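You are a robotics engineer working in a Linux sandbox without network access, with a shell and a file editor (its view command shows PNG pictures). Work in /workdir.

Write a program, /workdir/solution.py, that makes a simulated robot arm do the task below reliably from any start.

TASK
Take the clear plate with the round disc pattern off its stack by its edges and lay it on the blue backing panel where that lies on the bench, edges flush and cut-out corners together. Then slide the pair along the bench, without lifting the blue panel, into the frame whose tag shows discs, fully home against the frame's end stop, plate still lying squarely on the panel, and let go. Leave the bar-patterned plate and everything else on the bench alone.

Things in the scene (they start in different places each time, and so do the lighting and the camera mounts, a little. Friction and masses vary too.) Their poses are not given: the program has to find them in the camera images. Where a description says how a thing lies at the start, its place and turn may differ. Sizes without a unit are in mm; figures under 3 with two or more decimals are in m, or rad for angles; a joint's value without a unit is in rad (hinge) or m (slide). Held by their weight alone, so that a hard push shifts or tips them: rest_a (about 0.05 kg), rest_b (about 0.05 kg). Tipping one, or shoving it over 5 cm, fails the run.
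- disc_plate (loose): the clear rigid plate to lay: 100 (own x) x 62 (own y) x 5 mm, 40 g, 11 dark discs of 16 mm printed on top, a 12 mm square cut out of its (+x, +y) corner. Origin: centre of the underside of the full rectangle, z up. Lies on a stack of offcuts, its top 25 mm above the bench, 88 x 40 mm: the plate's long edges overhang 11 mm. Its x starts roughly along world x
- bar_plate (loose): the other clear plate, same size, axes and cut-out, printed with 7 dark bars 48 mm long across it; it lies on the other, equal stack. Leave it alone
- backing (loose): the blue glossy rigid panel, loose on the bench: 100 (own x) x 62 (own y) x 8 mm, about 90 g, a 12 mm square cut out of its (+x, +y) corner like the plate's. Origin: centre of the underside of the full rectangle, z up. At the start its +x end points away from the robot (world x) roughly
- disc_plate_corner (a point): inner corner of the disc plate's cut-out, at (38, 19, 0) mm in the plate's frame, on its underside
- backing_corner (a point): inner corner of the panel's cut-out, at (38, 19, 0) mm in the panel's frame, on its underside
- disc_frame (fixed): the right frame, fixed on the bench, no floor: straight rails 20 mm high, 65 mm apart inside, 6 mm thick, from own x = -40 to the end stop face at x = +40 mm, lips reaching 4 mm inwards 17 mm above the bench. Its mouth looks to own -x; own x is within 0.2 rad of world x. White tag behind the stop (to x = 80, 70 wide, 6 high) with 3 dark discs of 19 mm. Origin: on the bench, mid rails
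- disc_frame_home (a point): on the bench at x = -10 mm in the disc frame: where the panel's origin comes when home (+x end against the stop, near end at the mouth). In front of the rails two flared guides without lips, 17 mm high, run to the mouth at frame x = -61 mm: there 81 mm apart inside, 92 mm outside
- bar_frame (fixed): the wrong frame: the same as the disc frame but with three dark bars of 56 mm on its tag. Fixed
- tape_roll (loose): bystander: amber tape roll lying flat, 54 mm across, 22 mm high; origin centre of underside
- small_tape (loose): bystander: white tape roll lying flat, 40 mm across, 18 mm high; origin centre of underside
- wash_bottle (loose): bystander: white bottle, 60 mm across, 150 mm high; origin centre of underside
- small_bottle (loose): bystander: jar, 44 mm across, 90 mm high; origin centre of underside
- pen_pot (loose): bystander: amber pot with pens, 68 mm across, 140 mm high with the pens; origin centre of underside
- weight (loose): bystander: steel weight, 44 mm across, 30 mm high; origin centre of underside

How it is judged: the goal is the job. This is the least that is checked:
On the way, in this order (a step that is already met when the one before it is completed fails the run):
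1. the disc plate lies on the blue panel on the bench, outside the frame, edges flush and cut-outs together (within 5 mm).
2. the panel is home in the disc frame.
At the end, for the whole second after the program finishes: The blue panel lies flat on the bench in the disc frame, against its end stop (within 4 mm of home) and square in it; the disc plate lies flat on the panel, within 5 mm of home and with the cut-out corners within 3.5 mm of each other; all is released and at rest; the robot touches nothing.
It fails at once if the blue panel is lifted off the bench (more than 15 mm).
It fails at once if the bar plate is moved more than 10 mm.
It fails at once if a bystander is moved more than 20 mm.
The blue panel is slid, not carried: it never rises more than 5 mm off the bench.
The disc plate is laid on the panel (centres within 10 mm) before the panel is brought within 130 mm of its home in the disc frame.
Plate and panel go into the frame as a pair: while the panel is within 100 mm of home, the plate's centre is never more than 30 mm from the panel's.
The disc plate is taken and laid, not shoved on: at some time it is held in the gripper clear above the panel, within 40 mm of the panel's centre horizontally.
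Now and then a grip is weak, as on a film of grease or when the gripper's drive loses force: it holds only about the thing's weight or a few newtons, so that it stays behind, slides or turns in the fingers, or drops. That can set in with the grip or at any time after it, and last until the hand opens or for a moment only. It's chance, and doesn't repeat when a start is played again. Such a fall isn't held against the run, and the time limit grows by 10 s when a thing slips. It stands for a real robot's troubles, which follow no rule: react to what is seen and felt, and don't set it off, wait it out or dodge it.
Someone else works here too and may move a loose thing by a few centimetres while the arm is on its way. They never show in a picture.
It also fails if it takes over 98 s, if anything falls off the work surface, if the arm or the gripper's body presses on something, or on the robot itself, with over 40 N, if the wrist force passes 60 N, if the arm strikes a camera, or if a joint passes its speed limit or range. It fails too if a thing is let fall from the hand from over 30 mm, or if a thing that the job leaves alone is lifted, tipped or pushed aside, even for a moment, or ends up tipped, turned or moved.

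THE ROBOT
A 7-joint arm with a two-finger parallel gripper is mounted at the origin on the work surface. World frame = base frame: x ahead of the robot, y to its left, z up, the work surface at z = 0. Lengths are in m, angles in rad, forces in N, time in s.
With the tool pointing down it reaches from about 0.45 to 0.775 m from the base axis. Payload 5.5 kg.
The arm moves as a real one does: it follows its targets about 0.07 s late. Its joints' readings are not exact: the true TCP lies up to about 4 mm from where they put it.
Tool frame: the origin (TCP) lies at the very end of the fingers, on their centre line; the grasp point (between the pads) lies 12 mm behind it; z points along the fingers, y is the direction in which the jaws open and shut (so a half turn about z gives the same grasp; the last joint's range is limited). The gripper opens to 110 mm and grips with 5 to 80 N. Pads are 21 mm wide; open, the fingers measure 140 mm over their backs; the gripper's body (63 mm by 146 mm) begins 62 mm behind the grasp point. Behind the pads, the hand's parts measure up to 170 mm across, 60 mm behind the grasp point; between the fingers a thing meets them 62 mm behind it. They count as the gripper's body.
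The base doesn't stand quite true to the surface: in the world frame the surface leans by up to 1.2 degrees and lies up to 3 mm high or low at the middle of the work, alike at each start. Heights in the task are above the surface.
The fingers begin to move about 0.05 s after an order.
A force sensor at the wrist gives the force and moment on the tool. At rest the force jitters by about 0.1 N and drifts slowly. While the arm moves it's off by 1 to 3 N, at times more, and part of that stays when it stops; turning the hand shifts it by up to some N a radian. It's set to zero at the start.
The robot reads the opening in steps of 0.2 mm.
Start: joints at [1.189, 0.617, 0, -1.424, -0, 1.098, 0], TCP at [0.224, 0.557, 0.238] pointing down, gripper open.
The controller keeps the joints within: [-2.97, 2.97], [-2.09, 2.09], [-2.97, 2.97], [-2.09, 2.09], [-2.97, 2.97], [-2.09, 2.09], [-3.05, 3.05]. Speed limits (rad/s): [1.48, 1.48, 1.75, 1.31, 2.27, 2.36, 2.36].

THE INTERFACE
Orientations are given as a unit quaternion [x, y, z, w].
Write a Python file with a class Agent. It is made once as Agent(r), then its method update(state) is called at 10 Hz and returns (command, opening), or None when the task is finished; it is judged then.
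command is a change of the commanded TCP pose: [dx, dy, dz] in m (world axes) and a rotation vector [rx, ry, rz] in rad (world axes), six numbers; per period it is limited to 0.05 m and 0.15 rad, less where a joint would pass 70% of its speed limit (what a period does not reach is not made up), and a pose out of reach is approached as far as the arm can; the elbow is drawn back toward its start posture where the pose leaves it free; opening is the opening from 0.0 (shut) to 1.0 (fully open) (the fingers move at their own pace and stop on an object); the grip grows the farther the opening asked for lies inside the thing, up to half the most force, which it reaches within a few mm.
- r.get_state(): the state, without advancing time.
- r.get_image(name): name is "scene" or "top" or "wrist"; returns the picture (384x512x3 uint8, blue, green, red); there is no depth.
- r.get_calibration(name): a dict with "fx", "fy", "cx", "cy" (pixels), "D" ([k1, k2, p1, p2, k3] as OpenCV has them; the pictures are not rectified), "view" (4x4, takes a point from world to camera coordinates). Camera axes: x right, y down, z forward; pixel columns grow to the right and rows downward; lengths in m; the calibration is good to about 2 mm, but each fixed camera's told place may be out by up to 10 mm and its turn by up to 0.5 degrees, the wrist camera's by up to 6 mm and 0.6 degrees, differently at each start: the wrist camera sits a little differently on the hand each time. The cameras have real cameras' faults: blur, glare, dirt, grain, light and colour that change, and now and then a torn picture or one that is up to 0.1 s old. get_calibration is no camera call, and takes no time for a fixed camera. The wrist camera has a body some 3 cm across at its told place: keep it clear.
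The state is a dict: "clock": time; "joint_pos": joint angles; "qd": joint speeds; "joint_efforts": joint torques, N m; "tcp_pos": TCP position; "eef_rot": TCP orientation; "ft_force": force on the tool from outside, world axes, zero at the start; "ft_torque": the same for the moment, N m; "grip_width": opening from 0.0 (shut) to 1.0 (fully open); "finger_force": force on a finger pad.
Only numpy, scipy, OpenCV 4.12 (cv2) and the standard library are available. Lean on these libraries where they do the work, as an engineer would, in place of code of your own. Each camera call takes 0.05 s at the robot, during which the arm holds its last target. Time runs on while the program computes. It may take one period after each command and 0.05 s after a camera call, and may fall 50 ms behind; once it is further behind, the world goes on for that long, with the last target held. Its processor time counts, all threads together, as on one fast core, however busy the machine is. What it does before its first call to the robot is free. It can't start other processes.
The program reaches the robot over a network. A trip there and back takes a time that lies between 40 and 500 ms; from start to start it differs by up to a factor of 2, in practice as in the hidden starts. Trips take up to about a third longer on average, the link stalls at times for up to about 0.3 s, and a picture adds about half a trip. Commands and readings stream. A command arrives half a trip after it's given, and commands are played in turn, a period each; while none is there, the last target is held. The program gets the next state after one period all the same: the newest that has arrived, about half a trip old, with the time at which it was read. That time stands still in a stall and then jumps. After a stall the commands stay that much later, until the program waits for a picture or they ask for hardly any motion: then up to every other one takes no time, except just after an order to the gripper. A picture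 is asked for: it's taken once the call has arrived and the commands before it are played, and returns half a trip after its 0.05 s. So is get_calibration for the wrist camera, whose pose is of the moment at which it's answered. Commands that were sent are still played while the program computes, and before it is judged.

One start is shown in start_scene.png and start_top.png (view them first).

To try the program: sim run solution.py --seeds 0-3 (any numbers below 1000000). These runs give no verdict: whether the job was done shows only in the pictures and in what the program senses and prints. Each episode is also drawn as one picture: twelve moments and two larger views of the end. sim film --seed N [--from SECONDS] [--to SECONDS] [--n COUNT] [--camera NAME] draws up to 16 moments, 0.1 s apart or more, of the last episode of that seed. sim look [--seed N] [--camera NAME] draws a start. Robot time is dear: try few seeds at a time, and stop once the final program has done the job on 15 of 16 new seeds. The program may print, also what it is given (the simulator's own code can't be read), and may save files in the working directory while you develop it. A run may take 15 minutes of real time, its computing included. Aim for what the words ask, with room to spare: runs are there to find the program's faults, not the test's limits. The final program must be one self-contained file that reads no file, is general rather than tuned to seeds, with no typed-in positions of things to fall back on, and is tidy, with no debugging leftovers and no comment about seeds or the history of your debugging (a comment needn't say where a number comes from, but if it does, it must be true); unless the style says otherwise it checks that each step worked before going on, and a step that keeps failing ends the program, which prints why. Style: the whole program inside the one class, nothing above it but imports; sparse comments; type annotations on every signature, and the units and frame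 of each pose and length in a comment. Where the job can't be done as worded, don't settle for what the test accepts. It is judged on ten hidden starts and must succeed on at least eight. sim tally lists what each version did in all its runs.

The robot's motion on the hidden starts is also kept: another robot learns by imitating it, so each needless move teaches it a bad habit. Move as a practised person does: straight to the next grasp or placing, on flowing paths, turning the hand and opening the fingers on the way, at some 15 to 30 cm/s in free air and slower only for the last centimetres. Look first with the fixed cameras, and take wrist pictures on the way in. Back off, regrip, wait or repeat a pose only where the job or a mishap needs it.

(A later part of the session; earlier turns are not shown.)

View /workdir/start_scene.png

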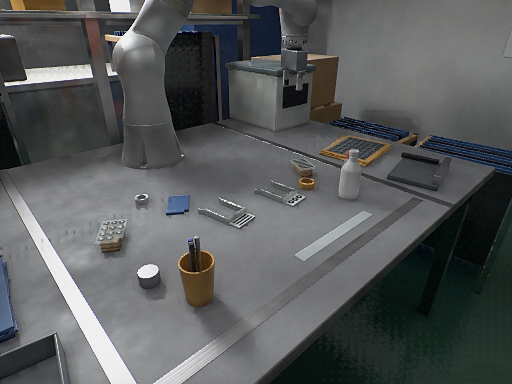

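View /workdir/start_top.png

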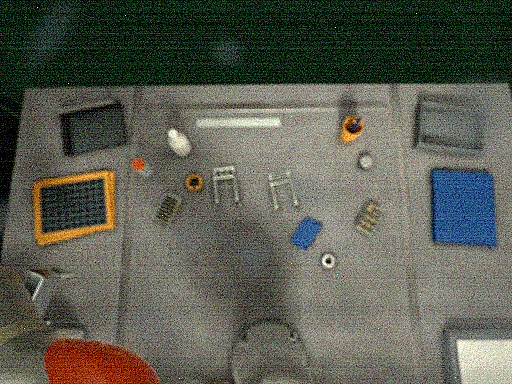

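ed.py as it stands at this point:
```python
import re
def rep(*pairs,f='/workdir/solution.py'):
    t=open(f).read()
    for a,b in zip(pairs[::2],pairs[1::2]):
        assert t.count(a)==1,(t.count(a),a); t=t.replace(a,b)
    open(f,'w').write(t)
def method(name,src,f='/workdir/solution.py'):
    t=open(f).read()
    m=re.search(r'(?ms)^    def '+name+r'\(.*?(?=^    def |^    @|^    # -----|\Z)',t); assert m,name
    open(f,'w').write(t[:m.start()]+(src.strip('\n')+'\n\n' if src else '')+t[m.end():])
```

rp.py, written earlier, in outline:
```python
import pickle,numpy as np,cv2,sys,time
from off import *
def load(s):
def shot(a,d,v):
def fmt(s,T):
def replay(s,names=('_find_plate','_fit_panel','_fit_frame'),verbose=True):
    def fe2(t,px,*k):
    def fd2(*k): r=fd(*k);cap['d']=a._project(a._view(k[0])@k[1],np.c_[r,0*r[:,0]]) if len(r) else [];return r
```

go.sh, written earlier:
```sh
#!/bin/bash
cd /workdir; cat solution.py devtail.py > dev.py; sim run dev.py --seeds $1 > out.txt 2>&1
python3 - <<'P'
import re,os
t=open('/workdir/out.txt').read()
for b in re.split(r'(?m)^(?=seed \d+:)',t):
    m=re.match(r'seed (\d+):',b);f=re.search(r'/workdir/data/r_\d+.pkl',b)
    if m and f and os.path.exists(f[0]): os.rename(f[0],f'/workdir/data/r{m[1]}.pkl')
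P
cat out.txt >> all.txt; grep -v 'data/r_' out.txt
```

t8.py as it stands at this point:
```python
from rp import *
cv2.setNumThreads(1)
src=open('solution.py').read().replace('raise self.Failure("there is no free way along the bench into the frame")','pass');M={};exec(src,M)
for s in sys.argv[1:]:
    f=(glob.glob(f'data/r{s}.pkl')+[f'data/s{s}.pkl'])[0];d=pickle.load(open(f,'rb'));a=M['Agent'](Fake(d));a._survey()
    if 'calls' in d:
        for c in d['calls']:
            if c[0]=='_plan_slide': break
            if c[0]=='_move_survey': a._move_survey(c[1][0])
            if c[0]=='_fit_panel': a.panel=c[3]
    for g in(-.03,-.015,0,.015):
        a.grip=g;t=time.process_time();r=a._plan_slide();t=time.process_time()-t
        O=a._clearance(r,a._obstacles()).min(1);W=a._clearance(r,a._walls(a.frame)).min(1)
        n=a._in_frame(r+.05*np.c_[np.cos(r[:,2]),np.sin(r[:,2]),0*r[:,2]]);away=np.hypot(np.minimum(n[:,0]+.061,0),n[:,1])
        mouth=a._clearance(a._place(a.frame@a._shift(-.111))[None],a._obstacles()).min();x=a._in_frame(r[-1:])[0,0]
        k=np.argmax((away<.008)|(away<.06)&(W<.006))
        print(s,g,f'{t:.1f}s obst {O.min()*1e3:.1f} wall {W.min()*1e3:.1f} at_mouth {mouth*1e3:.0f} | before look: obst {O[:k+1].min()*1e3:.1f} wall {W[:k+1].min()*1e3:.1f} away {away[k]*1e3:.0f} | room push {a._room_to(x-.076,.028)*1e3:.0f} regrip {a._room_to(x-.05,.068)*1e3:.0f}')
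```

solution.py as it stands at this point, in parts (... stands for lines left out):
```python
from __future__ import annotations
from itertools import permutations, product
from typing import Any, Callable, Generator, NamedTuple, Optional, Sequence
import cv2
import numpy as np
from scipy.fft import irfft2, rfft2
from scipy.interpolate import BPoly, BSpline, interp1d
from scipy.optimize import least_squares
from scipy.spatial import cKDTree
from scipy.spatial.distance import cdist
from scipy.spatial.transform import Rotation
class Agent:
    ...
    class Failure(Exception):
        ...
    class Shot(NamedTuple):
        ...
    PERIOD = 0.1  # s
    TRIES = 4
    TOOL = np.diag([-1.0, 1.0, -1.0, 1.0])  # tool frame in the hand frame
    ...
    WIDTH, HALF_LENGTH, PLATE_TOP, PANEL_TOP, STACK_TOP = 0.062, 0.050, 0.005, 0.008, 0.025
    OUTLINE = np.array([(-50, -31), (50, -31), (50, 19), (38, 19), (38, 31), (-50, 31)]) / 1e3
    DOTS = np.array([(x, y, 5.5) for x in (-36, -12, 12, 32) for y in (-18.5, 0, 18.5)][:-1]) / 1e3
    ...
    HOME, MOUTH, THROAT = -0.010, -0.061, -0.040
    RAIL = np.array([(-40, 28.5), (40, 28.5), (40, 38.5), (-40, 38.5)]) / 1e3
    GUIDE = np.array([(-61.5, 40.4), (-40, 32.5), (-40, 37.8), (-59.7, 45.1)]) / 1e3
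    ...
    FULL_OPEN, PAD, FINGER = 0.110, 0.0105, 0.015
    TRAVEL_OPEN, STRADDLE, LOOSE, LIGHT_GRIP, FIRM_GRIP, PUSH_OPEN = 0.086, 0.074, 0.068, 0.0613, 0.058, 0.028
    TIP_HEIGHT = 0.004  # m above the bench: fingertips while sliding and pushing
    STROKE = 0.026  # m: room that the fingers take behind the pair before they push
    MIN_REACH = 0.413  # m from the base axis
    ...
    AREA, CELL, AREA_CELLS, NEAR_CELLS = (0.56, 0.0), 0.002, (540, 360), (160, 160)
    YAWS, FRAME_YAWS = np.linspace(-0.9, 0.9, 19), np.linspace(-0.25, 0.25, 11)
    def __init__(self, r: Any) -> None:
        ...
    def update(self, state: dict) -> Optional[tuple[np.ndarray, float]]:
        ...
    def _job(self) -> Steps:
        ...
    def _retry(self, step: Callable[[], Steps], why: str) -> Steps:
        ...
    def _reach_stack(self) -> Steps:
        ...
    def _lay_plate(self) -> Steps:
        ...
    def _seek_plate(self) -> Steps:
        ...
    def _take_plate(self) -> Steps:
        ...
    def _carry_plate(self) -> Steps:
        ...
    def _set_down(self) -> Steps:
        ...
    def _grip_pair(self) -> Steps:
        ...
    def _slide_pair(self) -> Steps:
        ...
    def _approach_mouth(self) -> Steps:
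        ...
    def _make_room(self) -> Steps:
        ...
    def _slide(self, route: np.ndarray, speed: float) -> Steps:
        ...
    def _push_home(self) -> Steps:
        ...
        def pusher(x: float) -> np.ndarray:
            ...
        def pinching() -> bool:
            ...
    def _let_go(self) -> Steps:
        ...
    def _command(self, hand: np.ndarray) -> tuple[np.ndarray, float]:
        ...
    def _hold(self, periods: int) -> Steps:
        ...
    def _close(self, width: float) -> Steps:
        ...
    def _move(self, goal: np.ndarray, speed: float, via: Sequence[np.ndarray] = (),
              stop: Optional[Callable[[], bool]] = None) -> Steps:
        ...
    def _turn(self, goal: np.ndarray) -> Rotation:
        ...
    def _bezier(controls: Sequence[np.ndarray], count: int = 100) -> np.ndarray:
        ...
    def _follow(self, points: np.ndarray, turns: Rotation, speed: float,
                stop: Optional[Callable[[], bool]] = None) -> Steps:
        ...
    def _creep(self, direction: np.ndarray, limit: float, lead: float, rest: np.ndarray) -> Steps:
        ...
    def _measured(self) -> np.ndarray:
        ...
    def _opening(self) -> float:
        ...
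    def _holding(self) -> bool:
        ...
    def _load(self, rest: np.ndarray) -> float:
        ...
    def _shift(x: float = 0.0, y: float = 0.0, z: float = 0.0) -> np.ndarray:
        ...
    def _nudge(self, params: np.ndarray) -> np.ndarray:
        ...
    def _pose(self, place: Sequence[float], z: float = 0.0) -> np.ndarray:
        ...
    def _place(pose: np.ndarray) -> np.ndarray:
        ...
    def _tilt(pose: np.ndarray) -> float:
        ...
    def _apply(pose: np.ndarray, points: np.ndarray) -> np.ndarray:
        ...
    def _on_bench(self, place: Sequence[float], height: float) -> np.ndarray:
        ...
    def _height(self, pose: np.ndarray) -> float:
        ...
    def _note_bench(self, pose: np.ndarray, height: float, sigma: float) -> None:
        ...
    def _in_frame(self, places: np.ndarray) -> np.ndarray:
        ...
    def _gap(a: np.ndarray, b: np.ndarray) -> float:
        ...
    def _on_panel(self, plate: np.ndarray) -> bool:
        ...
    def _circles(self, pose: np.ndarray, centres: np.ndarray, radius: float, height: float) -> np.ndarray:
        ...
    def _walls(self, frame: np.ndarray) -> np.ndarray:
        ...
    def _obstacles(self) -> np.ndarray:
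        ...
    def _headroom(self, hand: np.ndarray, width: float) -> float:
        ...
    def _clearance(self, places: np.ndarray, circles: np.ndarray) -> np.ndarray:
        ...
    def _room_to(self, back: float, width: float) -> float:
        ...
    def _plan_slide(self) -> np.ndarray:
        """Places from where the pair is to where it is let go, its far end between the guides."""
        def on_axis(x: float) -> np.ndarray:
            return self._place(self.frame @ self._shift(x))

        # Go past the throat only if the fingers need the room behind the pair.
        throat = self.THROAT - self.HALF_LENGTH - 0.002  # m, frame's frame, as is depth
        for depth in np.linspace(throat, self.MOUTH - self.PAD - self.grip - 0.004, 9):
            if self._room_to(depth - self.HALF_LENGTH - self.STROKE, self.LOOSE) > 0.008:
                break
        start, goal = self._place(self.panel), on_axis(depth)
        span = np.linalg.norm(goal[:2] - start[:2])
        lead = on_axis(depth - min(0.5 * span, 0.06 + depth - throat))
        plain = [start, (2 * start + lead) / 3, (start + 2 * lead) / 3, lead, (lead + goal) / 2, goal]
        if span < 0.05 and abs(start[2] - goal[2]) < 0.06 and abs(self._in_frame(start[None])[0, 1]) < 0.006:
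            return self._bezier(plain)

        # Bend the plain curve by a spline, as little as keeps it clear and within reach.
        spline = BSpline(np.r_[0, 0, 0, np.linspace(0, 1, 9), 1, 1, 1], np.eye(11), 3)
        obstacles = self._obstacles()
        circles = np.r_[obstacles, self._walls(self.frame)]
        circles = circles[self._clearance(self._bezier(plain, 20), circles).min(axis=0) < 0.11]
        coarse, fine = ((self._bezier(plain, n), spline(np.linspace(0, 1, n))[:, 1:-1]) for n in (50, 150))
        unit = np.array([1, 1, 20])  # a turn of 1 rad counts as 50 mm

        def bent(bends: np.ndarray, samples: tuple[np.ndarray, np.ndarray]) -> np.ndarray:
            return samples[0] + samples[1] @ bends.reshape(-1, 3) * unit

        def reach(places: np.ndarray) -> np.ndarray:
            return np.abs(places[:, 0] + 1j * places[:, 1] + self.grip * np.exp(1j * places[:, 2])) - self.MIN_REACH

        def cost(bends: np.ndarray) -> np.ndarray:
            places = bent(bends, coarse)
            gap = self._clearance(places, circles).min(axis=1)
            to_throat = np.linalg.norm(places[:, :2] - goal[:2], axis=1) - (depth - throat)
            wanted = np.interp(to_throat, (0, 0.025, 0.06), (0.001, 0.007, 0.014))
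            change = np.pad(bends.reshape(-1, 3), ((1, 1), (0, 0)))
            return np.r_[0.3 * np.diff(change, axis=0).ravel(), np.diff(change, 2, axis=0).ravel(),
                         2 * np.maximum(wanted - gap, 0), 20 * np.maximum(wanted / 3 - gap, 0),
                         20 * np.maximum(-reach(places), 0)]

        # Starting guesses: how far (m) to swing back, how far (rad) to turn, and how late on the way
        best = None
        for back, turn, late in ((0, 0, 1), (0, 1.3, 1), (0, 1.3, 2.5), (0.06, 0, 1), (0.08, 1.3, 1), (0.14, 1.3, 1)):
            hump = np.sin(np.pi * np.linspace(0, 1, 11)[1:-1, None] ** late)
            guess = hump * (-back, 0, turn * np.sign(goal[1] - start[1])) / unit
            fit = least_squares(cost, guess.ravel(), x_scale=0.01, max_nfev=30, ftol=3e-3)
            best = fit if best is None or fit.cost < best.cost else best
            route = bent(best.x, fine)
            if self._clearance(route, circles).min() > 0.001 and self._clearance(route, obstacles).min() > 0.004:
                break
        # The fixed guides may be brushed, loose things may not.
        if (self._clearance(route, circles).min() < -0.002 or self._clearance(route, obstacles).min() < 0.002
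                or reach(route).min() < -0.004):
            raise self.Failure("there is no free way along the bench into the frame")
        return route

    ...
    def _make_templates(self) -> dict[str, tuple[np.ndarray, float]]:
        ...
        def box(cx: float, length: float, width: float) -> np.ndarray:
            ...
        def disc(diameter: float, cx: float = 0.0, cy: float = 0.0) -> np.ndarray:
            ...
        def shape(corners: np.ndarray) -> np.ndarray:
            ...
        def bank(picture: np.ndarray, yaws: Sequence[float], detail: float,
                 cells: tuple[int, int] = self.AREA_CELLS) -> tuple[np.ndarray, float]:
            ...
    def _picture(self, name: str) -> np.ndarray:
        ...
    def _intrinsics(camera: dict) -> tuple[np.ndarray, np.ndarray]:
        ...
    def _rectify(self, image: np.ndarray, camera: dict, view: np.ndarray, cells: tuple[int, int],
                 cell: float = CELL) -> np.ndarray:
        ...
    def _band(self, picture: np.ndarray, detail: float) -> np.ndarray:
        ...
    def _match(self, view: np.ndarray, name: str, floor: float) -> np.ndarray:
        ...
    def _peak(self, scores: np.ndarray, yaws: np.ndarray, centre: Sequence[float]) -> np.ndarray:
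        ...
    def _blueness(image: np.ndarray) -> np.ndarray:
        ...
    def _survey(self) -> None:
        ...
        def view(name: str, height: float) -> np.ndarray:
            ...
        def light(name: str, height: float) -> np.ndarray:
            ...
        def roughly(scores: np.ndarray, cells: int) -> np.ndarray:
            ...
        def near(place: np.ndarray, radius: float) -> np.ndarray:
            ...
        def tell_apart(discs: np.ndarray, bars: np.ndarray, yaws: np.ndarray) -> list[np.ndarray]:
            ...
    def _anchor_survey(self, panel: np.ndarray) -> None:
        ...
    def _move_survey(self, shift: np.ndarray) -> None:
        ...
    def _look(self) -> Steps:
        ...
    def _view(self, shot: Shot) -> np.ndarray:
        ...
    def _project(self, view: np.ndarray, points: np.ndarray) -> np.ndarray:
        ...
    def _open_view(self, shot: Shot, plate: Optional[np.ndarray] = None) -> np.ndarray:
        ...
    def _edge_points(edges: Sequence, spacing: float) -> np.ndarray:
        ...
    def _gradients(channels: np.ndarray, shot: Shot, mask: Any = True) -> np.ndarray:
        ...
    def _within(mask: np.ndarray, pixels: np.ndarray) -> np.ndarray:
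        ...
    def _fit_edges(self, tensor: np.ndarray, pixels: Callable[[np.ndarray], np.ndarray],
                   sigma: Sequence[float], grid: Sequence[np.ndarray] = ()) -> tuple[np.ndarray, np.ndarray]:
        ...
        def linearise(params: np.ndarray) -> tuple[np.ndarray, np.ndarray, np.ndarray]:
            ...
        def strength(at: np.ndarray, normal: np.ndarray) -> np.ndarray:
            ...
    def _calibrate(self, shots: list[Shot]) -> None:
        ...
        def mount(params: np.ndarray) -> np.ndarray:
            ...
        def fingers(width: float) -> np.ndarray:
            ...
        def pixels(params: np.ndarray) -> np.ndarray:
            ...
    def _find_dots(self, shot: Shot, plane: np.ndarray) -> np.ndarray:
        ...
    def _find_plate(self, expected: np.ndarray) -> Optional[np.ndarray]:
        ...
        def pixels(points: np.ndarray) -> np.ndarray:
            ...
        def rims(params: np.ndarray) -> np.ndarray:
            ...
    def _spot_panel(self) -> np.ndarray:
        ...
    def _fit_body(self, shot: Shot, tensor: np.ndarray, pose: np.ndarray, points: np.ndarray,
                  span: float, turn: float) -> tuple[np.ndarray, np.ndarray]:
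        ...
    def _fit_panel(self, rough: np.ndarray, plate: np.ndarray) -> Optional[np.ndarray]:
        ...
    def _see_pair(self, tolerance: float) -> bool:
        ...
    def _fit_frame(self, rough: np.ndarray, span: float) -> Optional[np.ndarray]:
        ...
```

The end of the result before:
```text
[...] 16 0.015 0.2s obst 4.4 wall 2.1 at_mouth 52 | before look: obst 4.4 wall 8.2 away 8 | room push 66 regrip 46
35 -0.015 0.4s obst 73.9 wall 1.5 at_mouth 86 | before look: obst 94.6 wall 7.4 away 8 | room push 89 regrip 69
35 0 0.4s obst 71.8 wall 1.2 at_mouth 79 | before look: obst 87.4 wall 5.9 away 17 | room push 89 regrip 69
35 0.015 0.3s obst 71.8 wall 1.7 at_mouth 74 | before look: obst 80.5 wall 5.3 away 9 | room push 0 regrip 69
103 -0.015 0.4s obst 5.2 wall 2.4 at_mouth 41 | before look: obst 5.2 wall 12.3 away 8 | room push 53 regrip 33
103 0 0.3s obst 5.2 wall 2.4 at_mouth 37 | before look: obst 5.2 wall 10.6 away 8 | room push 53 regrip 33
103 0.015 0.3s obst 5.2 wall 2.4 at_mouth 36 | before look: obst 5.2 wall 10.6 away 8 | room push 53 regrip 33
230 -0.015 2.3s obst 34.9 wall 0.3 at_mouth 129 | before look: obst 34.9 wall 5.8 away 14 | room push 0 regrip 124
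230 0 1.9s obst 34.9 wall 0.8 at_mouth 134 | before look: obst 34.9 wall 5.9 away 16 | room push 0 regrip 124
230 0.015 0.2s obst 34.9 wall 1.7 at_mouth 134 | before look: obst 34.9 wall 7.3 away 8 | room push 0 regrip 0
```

```bash
cd /workdir && cat >> t8.py <<'EOF'
        if g==-.015: print((O[::6]*1e3).round(), a._obstacles()[a._clearance(r,a._obstacles()).min(0).argmin()])
EOF
python3 t8.py 235 16 103| grep -v -- "-0.03 "
```

View /workdir/pics/film_109_235.png

```text
235 -0.015 2.0s obst -6.7 wall 0.1 at_mouth -16 | before look: obst -6.7 wall 5.9 away 19 | room push 5 regrip 22
[-5. 24. 22. 24. 38. 40. 41. 46. 50. 52. 42. 34. 26. 21. 19. 20. 11.  5.  3.  4.  4.  6. 14. 21. 23.] [ 0.589 -0.028  0.003  0.02 ]
235 0 2.3s obst -5.4 wall 0.3 at_mouth -16 | before look: obst -5.4 wall 5.5 away 12 | room push -10 regrip 8
235 0.015 1.9s obst -6.1 wall 1.2 at_mouth -16 | before look: obst -6.1 wall 5.8 away 21 | room push -11 regrip -7
16 -0.015 0.7s obst 4.4 wall 1.1 at_mouth 49 | before look: obst 4.4 wall 5.5 away 8 | room push 66 regrip 46
[ 4. 21. 18. 12. 15. 16. 24. 35. 46. 57. 67. 76. 83. 84. 74. 65. 58. 51. 47. 43. 40. 39. 40. 42. 45.] [ 0.5   -0.153  0.003  0.02 ]
16 0 0.2s obst 4.4 wall 1.6 at_mouth 49 | before look: obst 4.4 wall 7.5 away 7 | room push 66 regrip 46
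16 0.015 0.3s obst 4.4 wall 2.1 at_mouth 52 | before look: obst 4.4 wall 8.2 away 8 | room push 66 regrip 46
103 -0.015 0.6s obst 5.2 wall 2.4 at_mouth 41 | before look: obst 5.2 wall 12.3 away 8 | room push 53 regrip 33
[ 5. 21. 31. 36. 43. 51. 59. 67. 75. 85. 95. 94. 84. 76. 68. 61. 55. 50. 45. 41. 38. 35. 34. 33. 34.] [ 0.348 -0.109  0.02   0.018]
103 0 0.4s obst 5.2 wall 2.4 at_mouth 37 | before look: obst 5.2 wall 10.6 away 8 | room push 53 regrip 33
103 0.015 0.3s obst 5.2 wall 2.4 at_mouth 36 | before look: obst 5.2 wall 10.6 away 8 | room push 53 regrip 33
```

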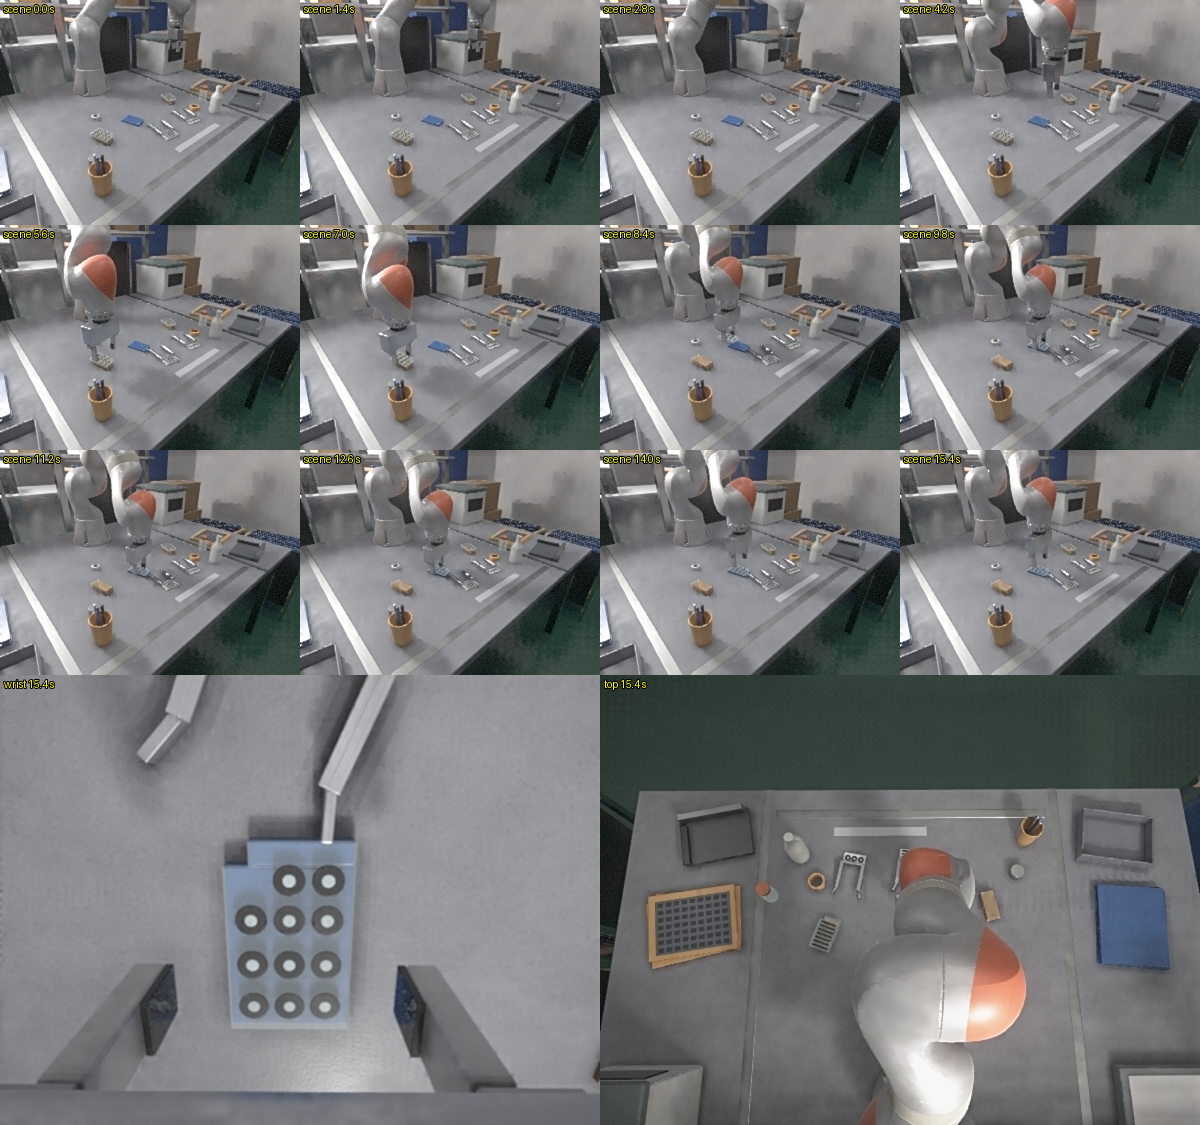

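```bash
cd /workdir && python3 - <<'EOF'
from ed import rep,method
rep('''        # Starting guesses: how far (m) to swing back, how far (rad) to turn, and how late on the way
        best = None
        for back, turn, late in ((0, 0, 1), (0, 1.3, 1), (0, 1.3, 2.5), (0.06, 0, 1), (0.08, 1.3, 1), (0.14, 1.3, 1)):
            hump = np.sin(np.pi * np.linspace(0, 1, 11)[1:-1, None] ** late)
''','''        def least_gap(things: np.ndarray, at_start: float) -> float:
            # The pair is where it is, so a thing that seems nearer to it than at_start (m) is that much misplaced.
            gaps = self._clearance(route, things)
            return (gaps + np.maximum(at_start - gaps[0], 0)).min()

        # Starting guesses: how far to swing back (m) and to turn (rad) on the way
        best, hump = None, np.sin(np.linspace(0, np.pi, 11))[1:-1, None]
        for back, turn in ((0, 0), (0, 1.3), (0.06, 0), (0.08, 1.3), (0.14, 1.3)):
''',
'''            if self._clearance(route, circles).min() > 0.001 and self._clearance(route, obstacles).min() > 0.004:
''','''            if least_gap(walls, 0.0) > 0.001 and least_gap(obstacles, 0.003) > 0.004:
''',
'''        # The fixed guides may be brushed, loose things may not.
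        if (self._clearance(route, circles).min() < -0.002 or self._clearance(route, obstacles).min() < 0.002
                or reach(route).min() < -0.004):
''','''        # The frame's guides may be brushed, other things may not.
        if least_gap(walls, 0.0) < -0.002 or least_gap(obstacles, 0.003) < 0.002 or reach(route).min() < -0.004:
''',
'''        obstacles = self._obstacles()
        circles = np.r_[obstacles, self._walls(self.frame)]
''','''        obstacles, walls = self._obstacles(), self._walls(self.frame)
        circles = np.r_[obstacles, walls]
''',
'''        coarse, fine = ((self._bezier(plain, n), spline(np.linspace(0, 1, n))[:, 1:-1]) for n in (50, 150))
''','''        fine = self._bezier(plain, 150), spline(np.linspace(0, 1, 150))[:, 1:-1]
        coarse = tuple(part[np.r_[1, 2:150:3]] for part in fine)
''')
EOF
sed -i 's/raise self.Failure("there is no free way along the bench into the frame")'"'"','"'"'pass'"'"'/raise self.Failure("there is no free way along the bench into the frame")'"'"','"'"'print("BLOCKED")'"'"'/; s/O\[::6\]/np.r_[O[:5],O[6::8]]/' t8.py
python3 t8.py 235 200 203 224 102 16 35 103 230 | grep -v -- "-0.03 "
```

```text
BLOCKED
235 -0.015 1.4s obst -4.9 wall 0.2 at_mouth -16 | before look: obst -4.9 wall 5.2 away 8 | room push 5 regrip 22
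[ -5.   4.  13.  20.  27.  40.  69.  83.  95. 106. 111. 109. 107.  88.  71.  54.  39.  27.  17.  17.   7.   3.  19.] [ 0.589 -0.028  0.003  0.02 ]
235 0 2.7s obst -4.9 wall 0.3 at_mouth -16 | before look: obst -4.9 wall 4.8 away 19 | room push -10 regrip 8
BLOCKED
235 0.015 2.2s obst -4.9 wall -2.7 at_mouth -16 | before look: obst -4.9 wall 5.1 away 56 | room push -11 regrip -7
BLOCKED
BLOCKED
200 -0.015 2.4s obst 1.3 wall 0.3 at_mouth -24 | before look: obst 5.3 wall 6.4 away 8 | room push -18 regrip 6
[54. 52. 51. 49. 48. 46. 46. 42. 36. 41. 54. 62. 49. 36. 26. 17. 12. 11. 11.  4.  3.  1.  5.] [0.497 0.147 0.027 0.022]
BLOCKED
200 0 1.9s obst -8.6 wall 0.2 at_mouth -24 | before look: obst 1.9 wall 3.0 away 4 | room push -22 regrip -9
BLOCKED
200 0.015 1.4s obst -22.6 wall 0.8 at_mouth -24 | before look: obst 1.8 wall 4.8 away 16 | room push -22 regrip -24
BLOCKED
BLOCKED
203 -0.015 1.8s obst -1.9 wall -0.1 at_mouth -24 | before look: obst 12.3 wall 4.5 away 9 | room push -7 regrip -10
[81. 76. 72. 68. 65. 59. 38. 28. 23. 19. 16. 14. 16. 18. 19. 20. 19. 16. 14. 12. 15.  9.  2.] [0.514 0.194 0.027 0.022]
BLOCKED
203 0 1.7s obst -8.6 wall 1.0 at_mouth -20 | before look: obst 9.2 wall 5.5 away 12 | room push -7 regrip -25
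BLOCKED
203 0.015 1.3s obst -8.7 wall -0.6 at_mouth -9 | before look: obst 9.3 wall 5.5 away 31 | room push -7 regrip -27
224 -0.015 2.1s obst 5.2 wall 0.3 at_mouth -2 | before look: obst 6.8 wall 6.8 away 8 | room push 15 regrip 3
[38. 39. 40. 41. 42. 40. 32. 36. 39. 43. 54. 69. 71. 55. 41. 29. 20. 13.  8.  7.  6.  8. 11.] [0.522 0.21  0.011 0.03 ]
224 0 0.2s obst 5.4 wall 1.3 at_mouth 3 | before look: obst 7.8 wall 7.0 away 8 | room push 11 regrip -1
224 0.015 0.0s obst 8.9 wall 1.7 at_mouth 7 | before look: obst 10.1 wall 7.8 away 8 | room push 7 regrip -5
BLOCKED
102 -0.015 0.5s obst 16.3 wall 1.5 at_mouth 10 | before look: obst 16.3 wall 8.8 away 8 | room push 16 regrip 35
[63. 62. 61. 61. 61. 60. 63. 69. 68. 60. 52. 45. 38. 32. 27. 23. 21. 18. 16. 17. 20. 25. 31.] [ 0.4   -0.148  0.02   0.018]
102 0 0.0s obst 9.5 wall 1.5 at_mouth 10 | before look: obst 9.5 wall 15.1 away 7 | room push 16 regrip 35
102 0.015 0.1s obst 8.5 wall 1.7 at_mouth 10 | before look: obst 8.5 wall 14.7 away 8 | room push 8 regrip 24
16 -0.015 0.5s obst 4.4 wall 1.5 at_mouth 49 | before look: obst 4.4 wall 10.1 away 8 | room push 66 regrip 46
[ 4.  8. 11. 14. 17. 22. 13. 11. 19. 31. 43. 54. 67. 80. 83. 72. 64. 57. 52. 48. 46. 45. 47.] [ 0.5   -0.153  0.003  0.02 ]
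16 0 0.2s obst 4.4 wall 1.6 at_mouth 49 | before look: obst 4.4 wall 7.4 away 8 | room push 66 regrip 46
16 0.015 0.3s obst 4.4 wall 2.1 at_mouth 52 | before look: obst 4.4 wall 10.9 away 8 | room push 66 regrip 46
35 -0.015 0.6s obst 73.9 wall 1.5 at_mouth 86 | before look: obst 94.9 wall 7.4 away 8 | room push 89 regrip 69
[109. 107. 105. 104. 103. 101.  99. 102. 107. 113. 120. 127. 135. 131. 124. 117. 110. 105. 100.  96.  93.  89.  81.] [ 0.509 -0.125  0.003  0.02 ]
35 0 0.6s obst 71.8 wall 1.2 at_mouth 79 | before look: obst 87.4 wall 5.8 away 17 | room push 89 regrip 69
35 0.015 0.2s obst 71.8 wall 1.7 at_mouth 74 | before look: obst 79.8 wall 5.5 away 8 | room push 0 regrip 69
BLOCKED
103 -0.015 0.4s obst 5.2 wall 2.4 at_mouth 41 | before look: obst 5.2 wall 13.4 away 8 | room push 53 regrip 33
[ 5.  8. 11. 14. 17. 23. 32. 42. 52. 63. 75. 88. 98. 85. 74. 64. 56. 49. 43. 38. 35. 33. 33.] [ 0.348 -0.109  0.02   0.018]
103 0 0.2s obst 5.2 wall 2.4 at_mouth 37 | before look: obst 5.2 wall 12.6 away 8 | room push 53 regrip 33
103 0.015 0.2s obst 5.2 wall 2.4 at_mouth 36 | before look: obst 5.2 wall 12.6 away 8 | room push 53 regrip 33
BLOCKED
230 -0.015 2.0s obst 34.9 wall -0.3 at_mouth 129 | before look: obst 34.9 wall 5.9 away 16 | room push 0 regrip 124
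[ 35.  38.  42.  46.  49.  51.  48.  44.  46.  51.  57.  64.  71.  79.  86.  94. 103. 111. 112. 113. 114. 117. 121.] [ 0.49  -0.167  0.003  0.02 ]
230 0 0.3s obst 34.9 wall 1.0 at_mouth 134 | before look: obst 34.9 wall 5.7 away 53 | room push 0 regrip 124
230 0.015 0.4s obst 34.9 wall 1.7 at_mouth 134 | before look: obst 34.9 wall 7.1 away 7 | room push 0 regrip 0
```

```bash
cd /workdir && sed -i 's/for g in(-.03,-.015,0,.015)/for g in(-.015,0)/' t8.py && python3 t8.py 235 102 230 | cut -c1-110 | grep -v '^\['; awk 'length>125{print FNR": "length}' solution.py; sim run solution.py --seeds 230,235 | grep -v drawn; sim tally | tail -1
```

```text
235 -0.015 1.5s obst -4.9 wall 0.2 at_mouth -16 | before look: obst -4.9 wall 5.2 away 8 | room push 5 regrip 
235 0 2.6s obst -4.9 wall 0.3 at_mouth -16 | before look: obst -4.9 wall 4.8 away 19 | room push -10 regrip 8
102 -0.015 0.5s obst 16.3 wall 1.5 at_mouth 10 | before look: obst 16.3 wall 8.8 away 8 | room push 16 regrip 
102 0 0.0s obst 9.5 wall 1.5 at_mouth 10 | before look: obst 9.5 wall 15.1 away 7 | room push 16 regrip 35
230 -0.015 2.2s obst 34.9 wall -0.3 at_mouth 129 | before look: obst 34.9 wall 5.9 away 16 | room push 0 regri
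230 0 0.3s obst 34.9 wall 1.0 at_mouth 134 | before look: obst 34.9 wall 5.7 away 53 | room push 0 regrip 124
seed 230: ran (24.11 s, 1.48 s of it while the program computed)
  peaks (forces smoothed over 0.04 s; joint_speed as a share of its limit): {'wrist_N': 16.85, 'joint_speed': 0.37}
  printed:
    Done: the pair is home.
seed 235: ran (24.43 s, 1.76 s of it while the program computed)
  peaks (forces smoothed over 0.04 s; joint_speed as a share of its limit): {'wrist_N': 16.34, 'joint_speed': 0.43}; upsets: ['backing was moved 34 mm at 3.9 s']
  printed:
    Done: the pair is home.
2 run
version 23, solution.py as it stands: 2 runs, on seeds 230,235; peak wrist force 17 N, highest fall 0 mm, largest shift of a thing to be left alone 3 mm
```

```bash
cd /workdir && ./go.sh 235; sim tally | tail -1; sim film --seed 235 --from 14.5 --to 20.5 --n 16 --camera wrist; python3 - <<'EOF'
from rp import *
d,a=load(235);a._survey()
for c in d['calls']:
    if c[0]=='_move_survey': a._move_survey(c[1][0])
    if c[0]=='_fit_frame' and c[3] is not None: fr=c[3]
a.grip=-.015;O=a._obstacles()
for st,h,w,nm in d['log']:
    if st['clock']>14.5 and st['clock']<21:
        a.state=st;m=a._measured();g=a._clearance(a._place(m@a._shift(.015))[None],O)[0];k=g.argmin()
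        print(f"{st['clock']:.1f} {nm[:40]:40s} w{w*1e3:.0f} gap {g[k]*1e3:.1f} h{O[k,3]*1e3:.0f}",st['ft_force'].round(1),a._in_frame(a._place(m)[None])[0]*[1e3,1e3,57.3])
EOF
```

View /workdir/pics/part_7_235.png

```text
seed 235: ran (24.62 s, 1.56 s of it while the program computed)
  peaks (forces smoothed over 0.04 s; joint_speed as a share of its limit): {'wrist_N': 8.49, 'joint_speed': 0.43}; upsets: ['backing was moved 34 mm at 3.7 s']
  printed:
      0.0 _survey ['x564.3 y-229.4 yaw15.2 h25.0 tilt0.6', 'x519.6 y-37.5 yaw18.6 h0.0 tilt0.6', 'x652.3 y199.3 yaw-10.7 h0.0 tilt0.6'] [3196ms]
      5.6 _calibrate [ 1.2 -4.3  0.2] [133ms]
      5.6 _find_plate x552.7 y-236.8 yaw14.7 h26.0 tilt0.5 [87ms]
      5.6 _move_survey [-11.6  -7.3] [0ms]
      5.6 _note_bench (0.025, np.float64(-1.4), array([ 0.9, -0. ,  9.9])) [0ms]
      8.6 _find_plate x487.1 y-52.0 yaw18.6 h35.4 tilt0.5 [80ms]
      8.6 _spot_panel x538.7 y-25.6 yaw18.1 h0.0 tilt0.6 [16ms]
      8.6 _fit_panel x538.5 y-25.4 yaw17.5 h-0.2 tilt0.6 [66ms]
      9.5-11.2 creep False went 3.05
      12.2 _find_plate x538.5 y-25.6 yaw17.3 h7.7 tilt0.5 [85ms]
      12.2 _fit_panel x538.0 y-25.8 yaw17.5 h-0.2 tilt0.6 [46ms]
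      12.2 _plan_slide [ -5.4   0.2 -15. ] [2224ms]
      15.3 _fit_frame None [70ms]
      15.3 _fit_frame None [59ms]
      16.0 _fit_frame x645.7 y192.8 yaw-10.4 h-0.2 tilt0.6 [66ms]
      16.0 _find_plate x537.5 y181.8 yaw33.1 h7.7 tilt0.5 [90ms]
      16.0 _fit_panel x536.9 y181.7 yaw33.5 h-0.2 tilt0.6 [51ms]
      16.0 _move_survey [5.  0.8] [0ms]
      16.0 _plan_slide [  1.6   0.8 -15. ] [1978ms]
      21.1 _fit_frame x645.7 y192.3 yaw-10.7 h-0.2 tilt0.6 [56ms]
      21.1 _find_plate x632.5 y194.8 yaw-10.7 h7.6 tilt0.9 [101ms]
      21.4-22.2 creep True went 0.53
      23.3 _find_plate x635.9 y194.3 yaw-10.8 h7.6 tilt0.8 [75ms]
    Done: the pair is home.
seed 235 drawn, picture: /workdir/pics/film_112_235.png
1 run
version 24, dev.py: 1 runs, on seeds 235; peak wrist force 8 N, highest fall 0 mm, largest shift of a thing to be left alone 3 mm
picture: /workdir/pics/part_7_235.png
14.5 _slide_pair/_approach_mouth/_slide/_foll w61 gap 36.5 h25 [ 0.4  0.8 -0.5] [-169.121  -95.694   54.783]
14.6 _slide_pair/_approach_mouth/_slide/_foll w61 gap 25.4 h25 [ 1.2  0.4 -0.9] [-157.861  -82.429   55.494]
14.7 _slide_pair/_approach_mouth/_slide/_foll w61 gap 17.1 h25 [ 1.7  0.5 -1.1] [-144.567  -68.694   54.598]
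14.8 _slide_pair/_approach_mouth/_slide/_foll w61 gap 19.2 h30 [1.7 0.2 0.5] [-135.022  -59.639   52.728]
14.9 _slide_pair/_approach_mouth/_slide/_foll w61 gap 9.8 h30 [ 1.2  0.1 -0.2] [-128.047  -53.175   50.529]
15.0 _slide_pair/_approach_mouth/_look/_hold  w61 gap 3.5 h30 [ 1.3 -1.   0.4] [-122.788  -48.359   48.304]
15.1 _slide_pair/_approach_mouth/_slide/_foll w61 gap 1.9 h30 [ 0.5 -0.6  0.9] [-120.808  -46.522   47.307]
15.4 _slide_pair/_approach_mouth/_slide/_foll w61 gap 1.6 h30 [ 0.8 -0.6  0.4] [-120.257  -46.022   46.983]
15.5 _slide_pair/_approach_mouth/_slide/_foll w61 gap 1.4 h30 [ 0.9 -1.2  0.4] [-119.923  -45.732   46.769]
15.6 _slide_pair/_approach_mouth/_slide/_foll w61 gap 1.2 h30 [ 0.6 -1.5  0.6] [-118.769  -44.696   46.099]
15.7 _slide_pair/_approach_mouth/_look/_hold  w61 gap 1.3 h30 [ 0.7 -1.   1. ] [-117.261  -43.246   45.205]
15.8 _slide_pair/_slide/_follow               w61 gap 1.4 h30 [ 0.8 -1.   0.6] [-115.623  -41.652   44.21 ]
16.7 _slide_pair/_slide/_follow               w61 gap 1.5 h30 [ 0.8 -1.3  0.4] [-115.179  -41.259   43.917]
16.8 _slide_pair/_slide/_follow               w61 gap 1.6 h30 [ 0.5 -0.9  0.6] [-114.834  -41.149   44.05 ]
16.9 _slide_pair/_slide/_follow               w61 gap 2.5 h30 [ 0.4 -1.6  1.1] [-112.713  -40.348   44.568]
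17.0 _slide_pair/_slide/_follow               w61 gap 4.1 h30 [ 0.6 -1.5  0.4] [-108.084  -38.01    44.78 ]
17.1 _slide_pair/_slide/_follow               w61 gap 4.5 h30 [ 1.4 -0.9  0.9] [-103.395  -34.224   43.219]
17.1 _slide_pair/_slide/_follow               w61 gap 4.0 h30 [ 1.7 -1.1  0.7] [-101.086  -31.132   40.873]
17.3 _slide_pair/_slide/_follow               w61 gap 6.8 h30 [ 1.3 -1.4  1.5] [-98.666 -26.567  36.136]
17.4 _slide_pair/_slide/_follow               w61 gap 11.2 h30 [ 1.5 -1.5  0.9] [-97.191 -23.293  32.129]
17.5 _slide_pair/_slide/_follow               w61 gap 16.6 h30 [ 0.9 -2.   0.7] [-95.792 -20.21   28.051]
17.6 _slide_pair/_slide/_follow               w61 gap 13.9 h25 [ 0.9 -2.7  1. ] [-94.388 -17.311  23.936]
17.7 _slide_pair/_slide/_follow               w61 gap 12.2 h25 [ 0.8 -2.7  1.1] [-92.99  -14.743  20.155]
17.8 _slide_pair/_slide/_follow               w61 gap 12.9 h25 [ 1.  -2.3  0.4] [-91.029 -11.778  15.715]
17.9 _slide_pair/_slide/_follow               w61 gap 16.1 h25 [ 0.6 -2.3  1.8] [-88.719  -9.066  11.704]
18.0 _slide_pair/_slide/_follow               w61 gap 21.3 h25 [ 1.2 -2.6  1.6] [-85.545  -6.396   7.923]
18.1 _slide_pair/_slide/_follow               w61 gap 24.7 h25 [ 0.3 -3.   2. ] [-81.749  -4.05    4.89 ]
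18.2 _push_home/_hold                         w68 gap 28.4 h25 [ 1.5 -3.3  1.6] [-77.778  -1.971   2.371]
18.3 _push_home/_move/_follow                 w68 gap 27.2 h22 [ 1.5 -3.1  1.4] [-75.794  -0.778   0.95 ]
18.4 _push_home/_move/_follow                 w68 gap 26.5 h22 [ 1.2 -2.7  0.1] [-75.488  -0.34    0.494]
18.5 _push_home/_move/_follow                 w68 gap 26.6 h22 [ 1.  -2.9 -0.2] [-75.547  -0.369   0.465]
18.6 _push_home/_move/_follow                 w68 gap 26.7 h22 [ 1.4 -3.1 -0.7] [-75.622  -0.451   0.463]
18.7 _push_home/_move/_follow                 w68 gap 26.6 h22 [ 1.5 -2.9 -0.5] [-75.561  -0.467   0.462]
18.8 _push_home/_hold                         w28 gap 26.6 h22 [ 1.  -2.7  0.7] [-75.415  -0.46    0.464]
18.9 _push_home/_hold                         w28 gap 26.6 h22 [ 1.3 -3.   0.5] [-75.391  -0.468   0.463]
19.0 _push_home/_move/_follow                 w28 gap 26.6 h22 [ 1.1 -2.7  0.4] [-75.418  -0.498   0.462]
19.1 _push_home/_move/_follow                 w28 gap 26.6 h22 [ 1.1 -2.9 -0.1] [-75.435  -0.505   0.463]
19.2 _push_home/_move/_follow                 w28 gap 26.9 h22 [ 1.6 -3.  -0.1] [-75.906  -0.536   0.46 ]
19.3 _push_home/_move/_follow                 w28 gap 27.9 h25 [ 2.  -2.9  0. ] [-78.716  -0.548   0.458]
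19.4 _push_home/_move/_follow                 w28 gap 21.7 h25 [ 2.5 -3.3  0.6] [-85.042  -0.617   0.447]
19.5 _push_home/_move/_follow                 w28 gap 12.5 h25 [ 1.2 -4.   0. ] [-94.689  -0.628   0.442]
19.6 _push_home/_move/_follow                 w28 gap 1.4 h25 [ 1.5 -3.2  0.8] [-107.43    -0.647    0.425]
19.7 _push_home/_move/_follow                 w28 gap -8.4 h25 [ 1.2 -2.7  0.9] [-118.664   -0.655    0.402]
19.8 _push_home/_move/_follow                 w28 gap -13.7 h25 [-0.5 -2.5  1.5] [-123.936   -0.68     0.388]
19.9 _push_home/_move/_follow                 w28 gap -16.5 h25 [ 0.6 -2.4 -0. ] [-126.791   -0.778    0.367]
19.9 _push_home/_move/_follow                 w28 gap -16.8 h25 [ 1.2 -2.8 -0.8] [-127.082   -0.824    0.365]
20.1 _push_home/_move/_follow                 w28 gap -16.5 h25 [ 1.  -2.9  0. ] [-126.723   -0.825    0.365]
20.2 _push_home/_move/_follow                 w28 gap -14.5 h25 [ 0.  -2.7 -0. ] [-124.73    -0.742    0.372]
20.3 _push_home/_move/_follow                 w28 gap -8.3 h25 [ 0.2 -2.7  0.4] [-118.591   -0.693    0.37 ]
20.4 _push_home/_move/_follow                 w28 gap -0.5 h25 [ 0.9 -3.5  0.7] [-110.172   -0.628    0.369]
20.5 _push_home/_move/_follow                 w28 gap 6.6 h25 [ 1.3 -2.6  0. ] [-101.055   -0.59     0.364]
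20.6 _push_home/_move/_follow                 w28 gap 14.3 h25 [ 0.8 -3.   0.8] [-92.785  -0.559   0.361]
20.7 _push_home/_move/_follow                 w28 gap 22.9 h25 [ 1.2 -2.6  0.1] [-83.846  -0.532   0.359]
20.8 _push_home/_look/_hold                   w28 gap 27.9 h22 [ 1.4 -2.9  0.1] [-77.974  -0.532   0.353]
20.9 _push_home/_move/_follow                 w28 gap 26.5 h22 [ 1.4 -2.8  0.2] [-75.293  -0.524   0.349]
```

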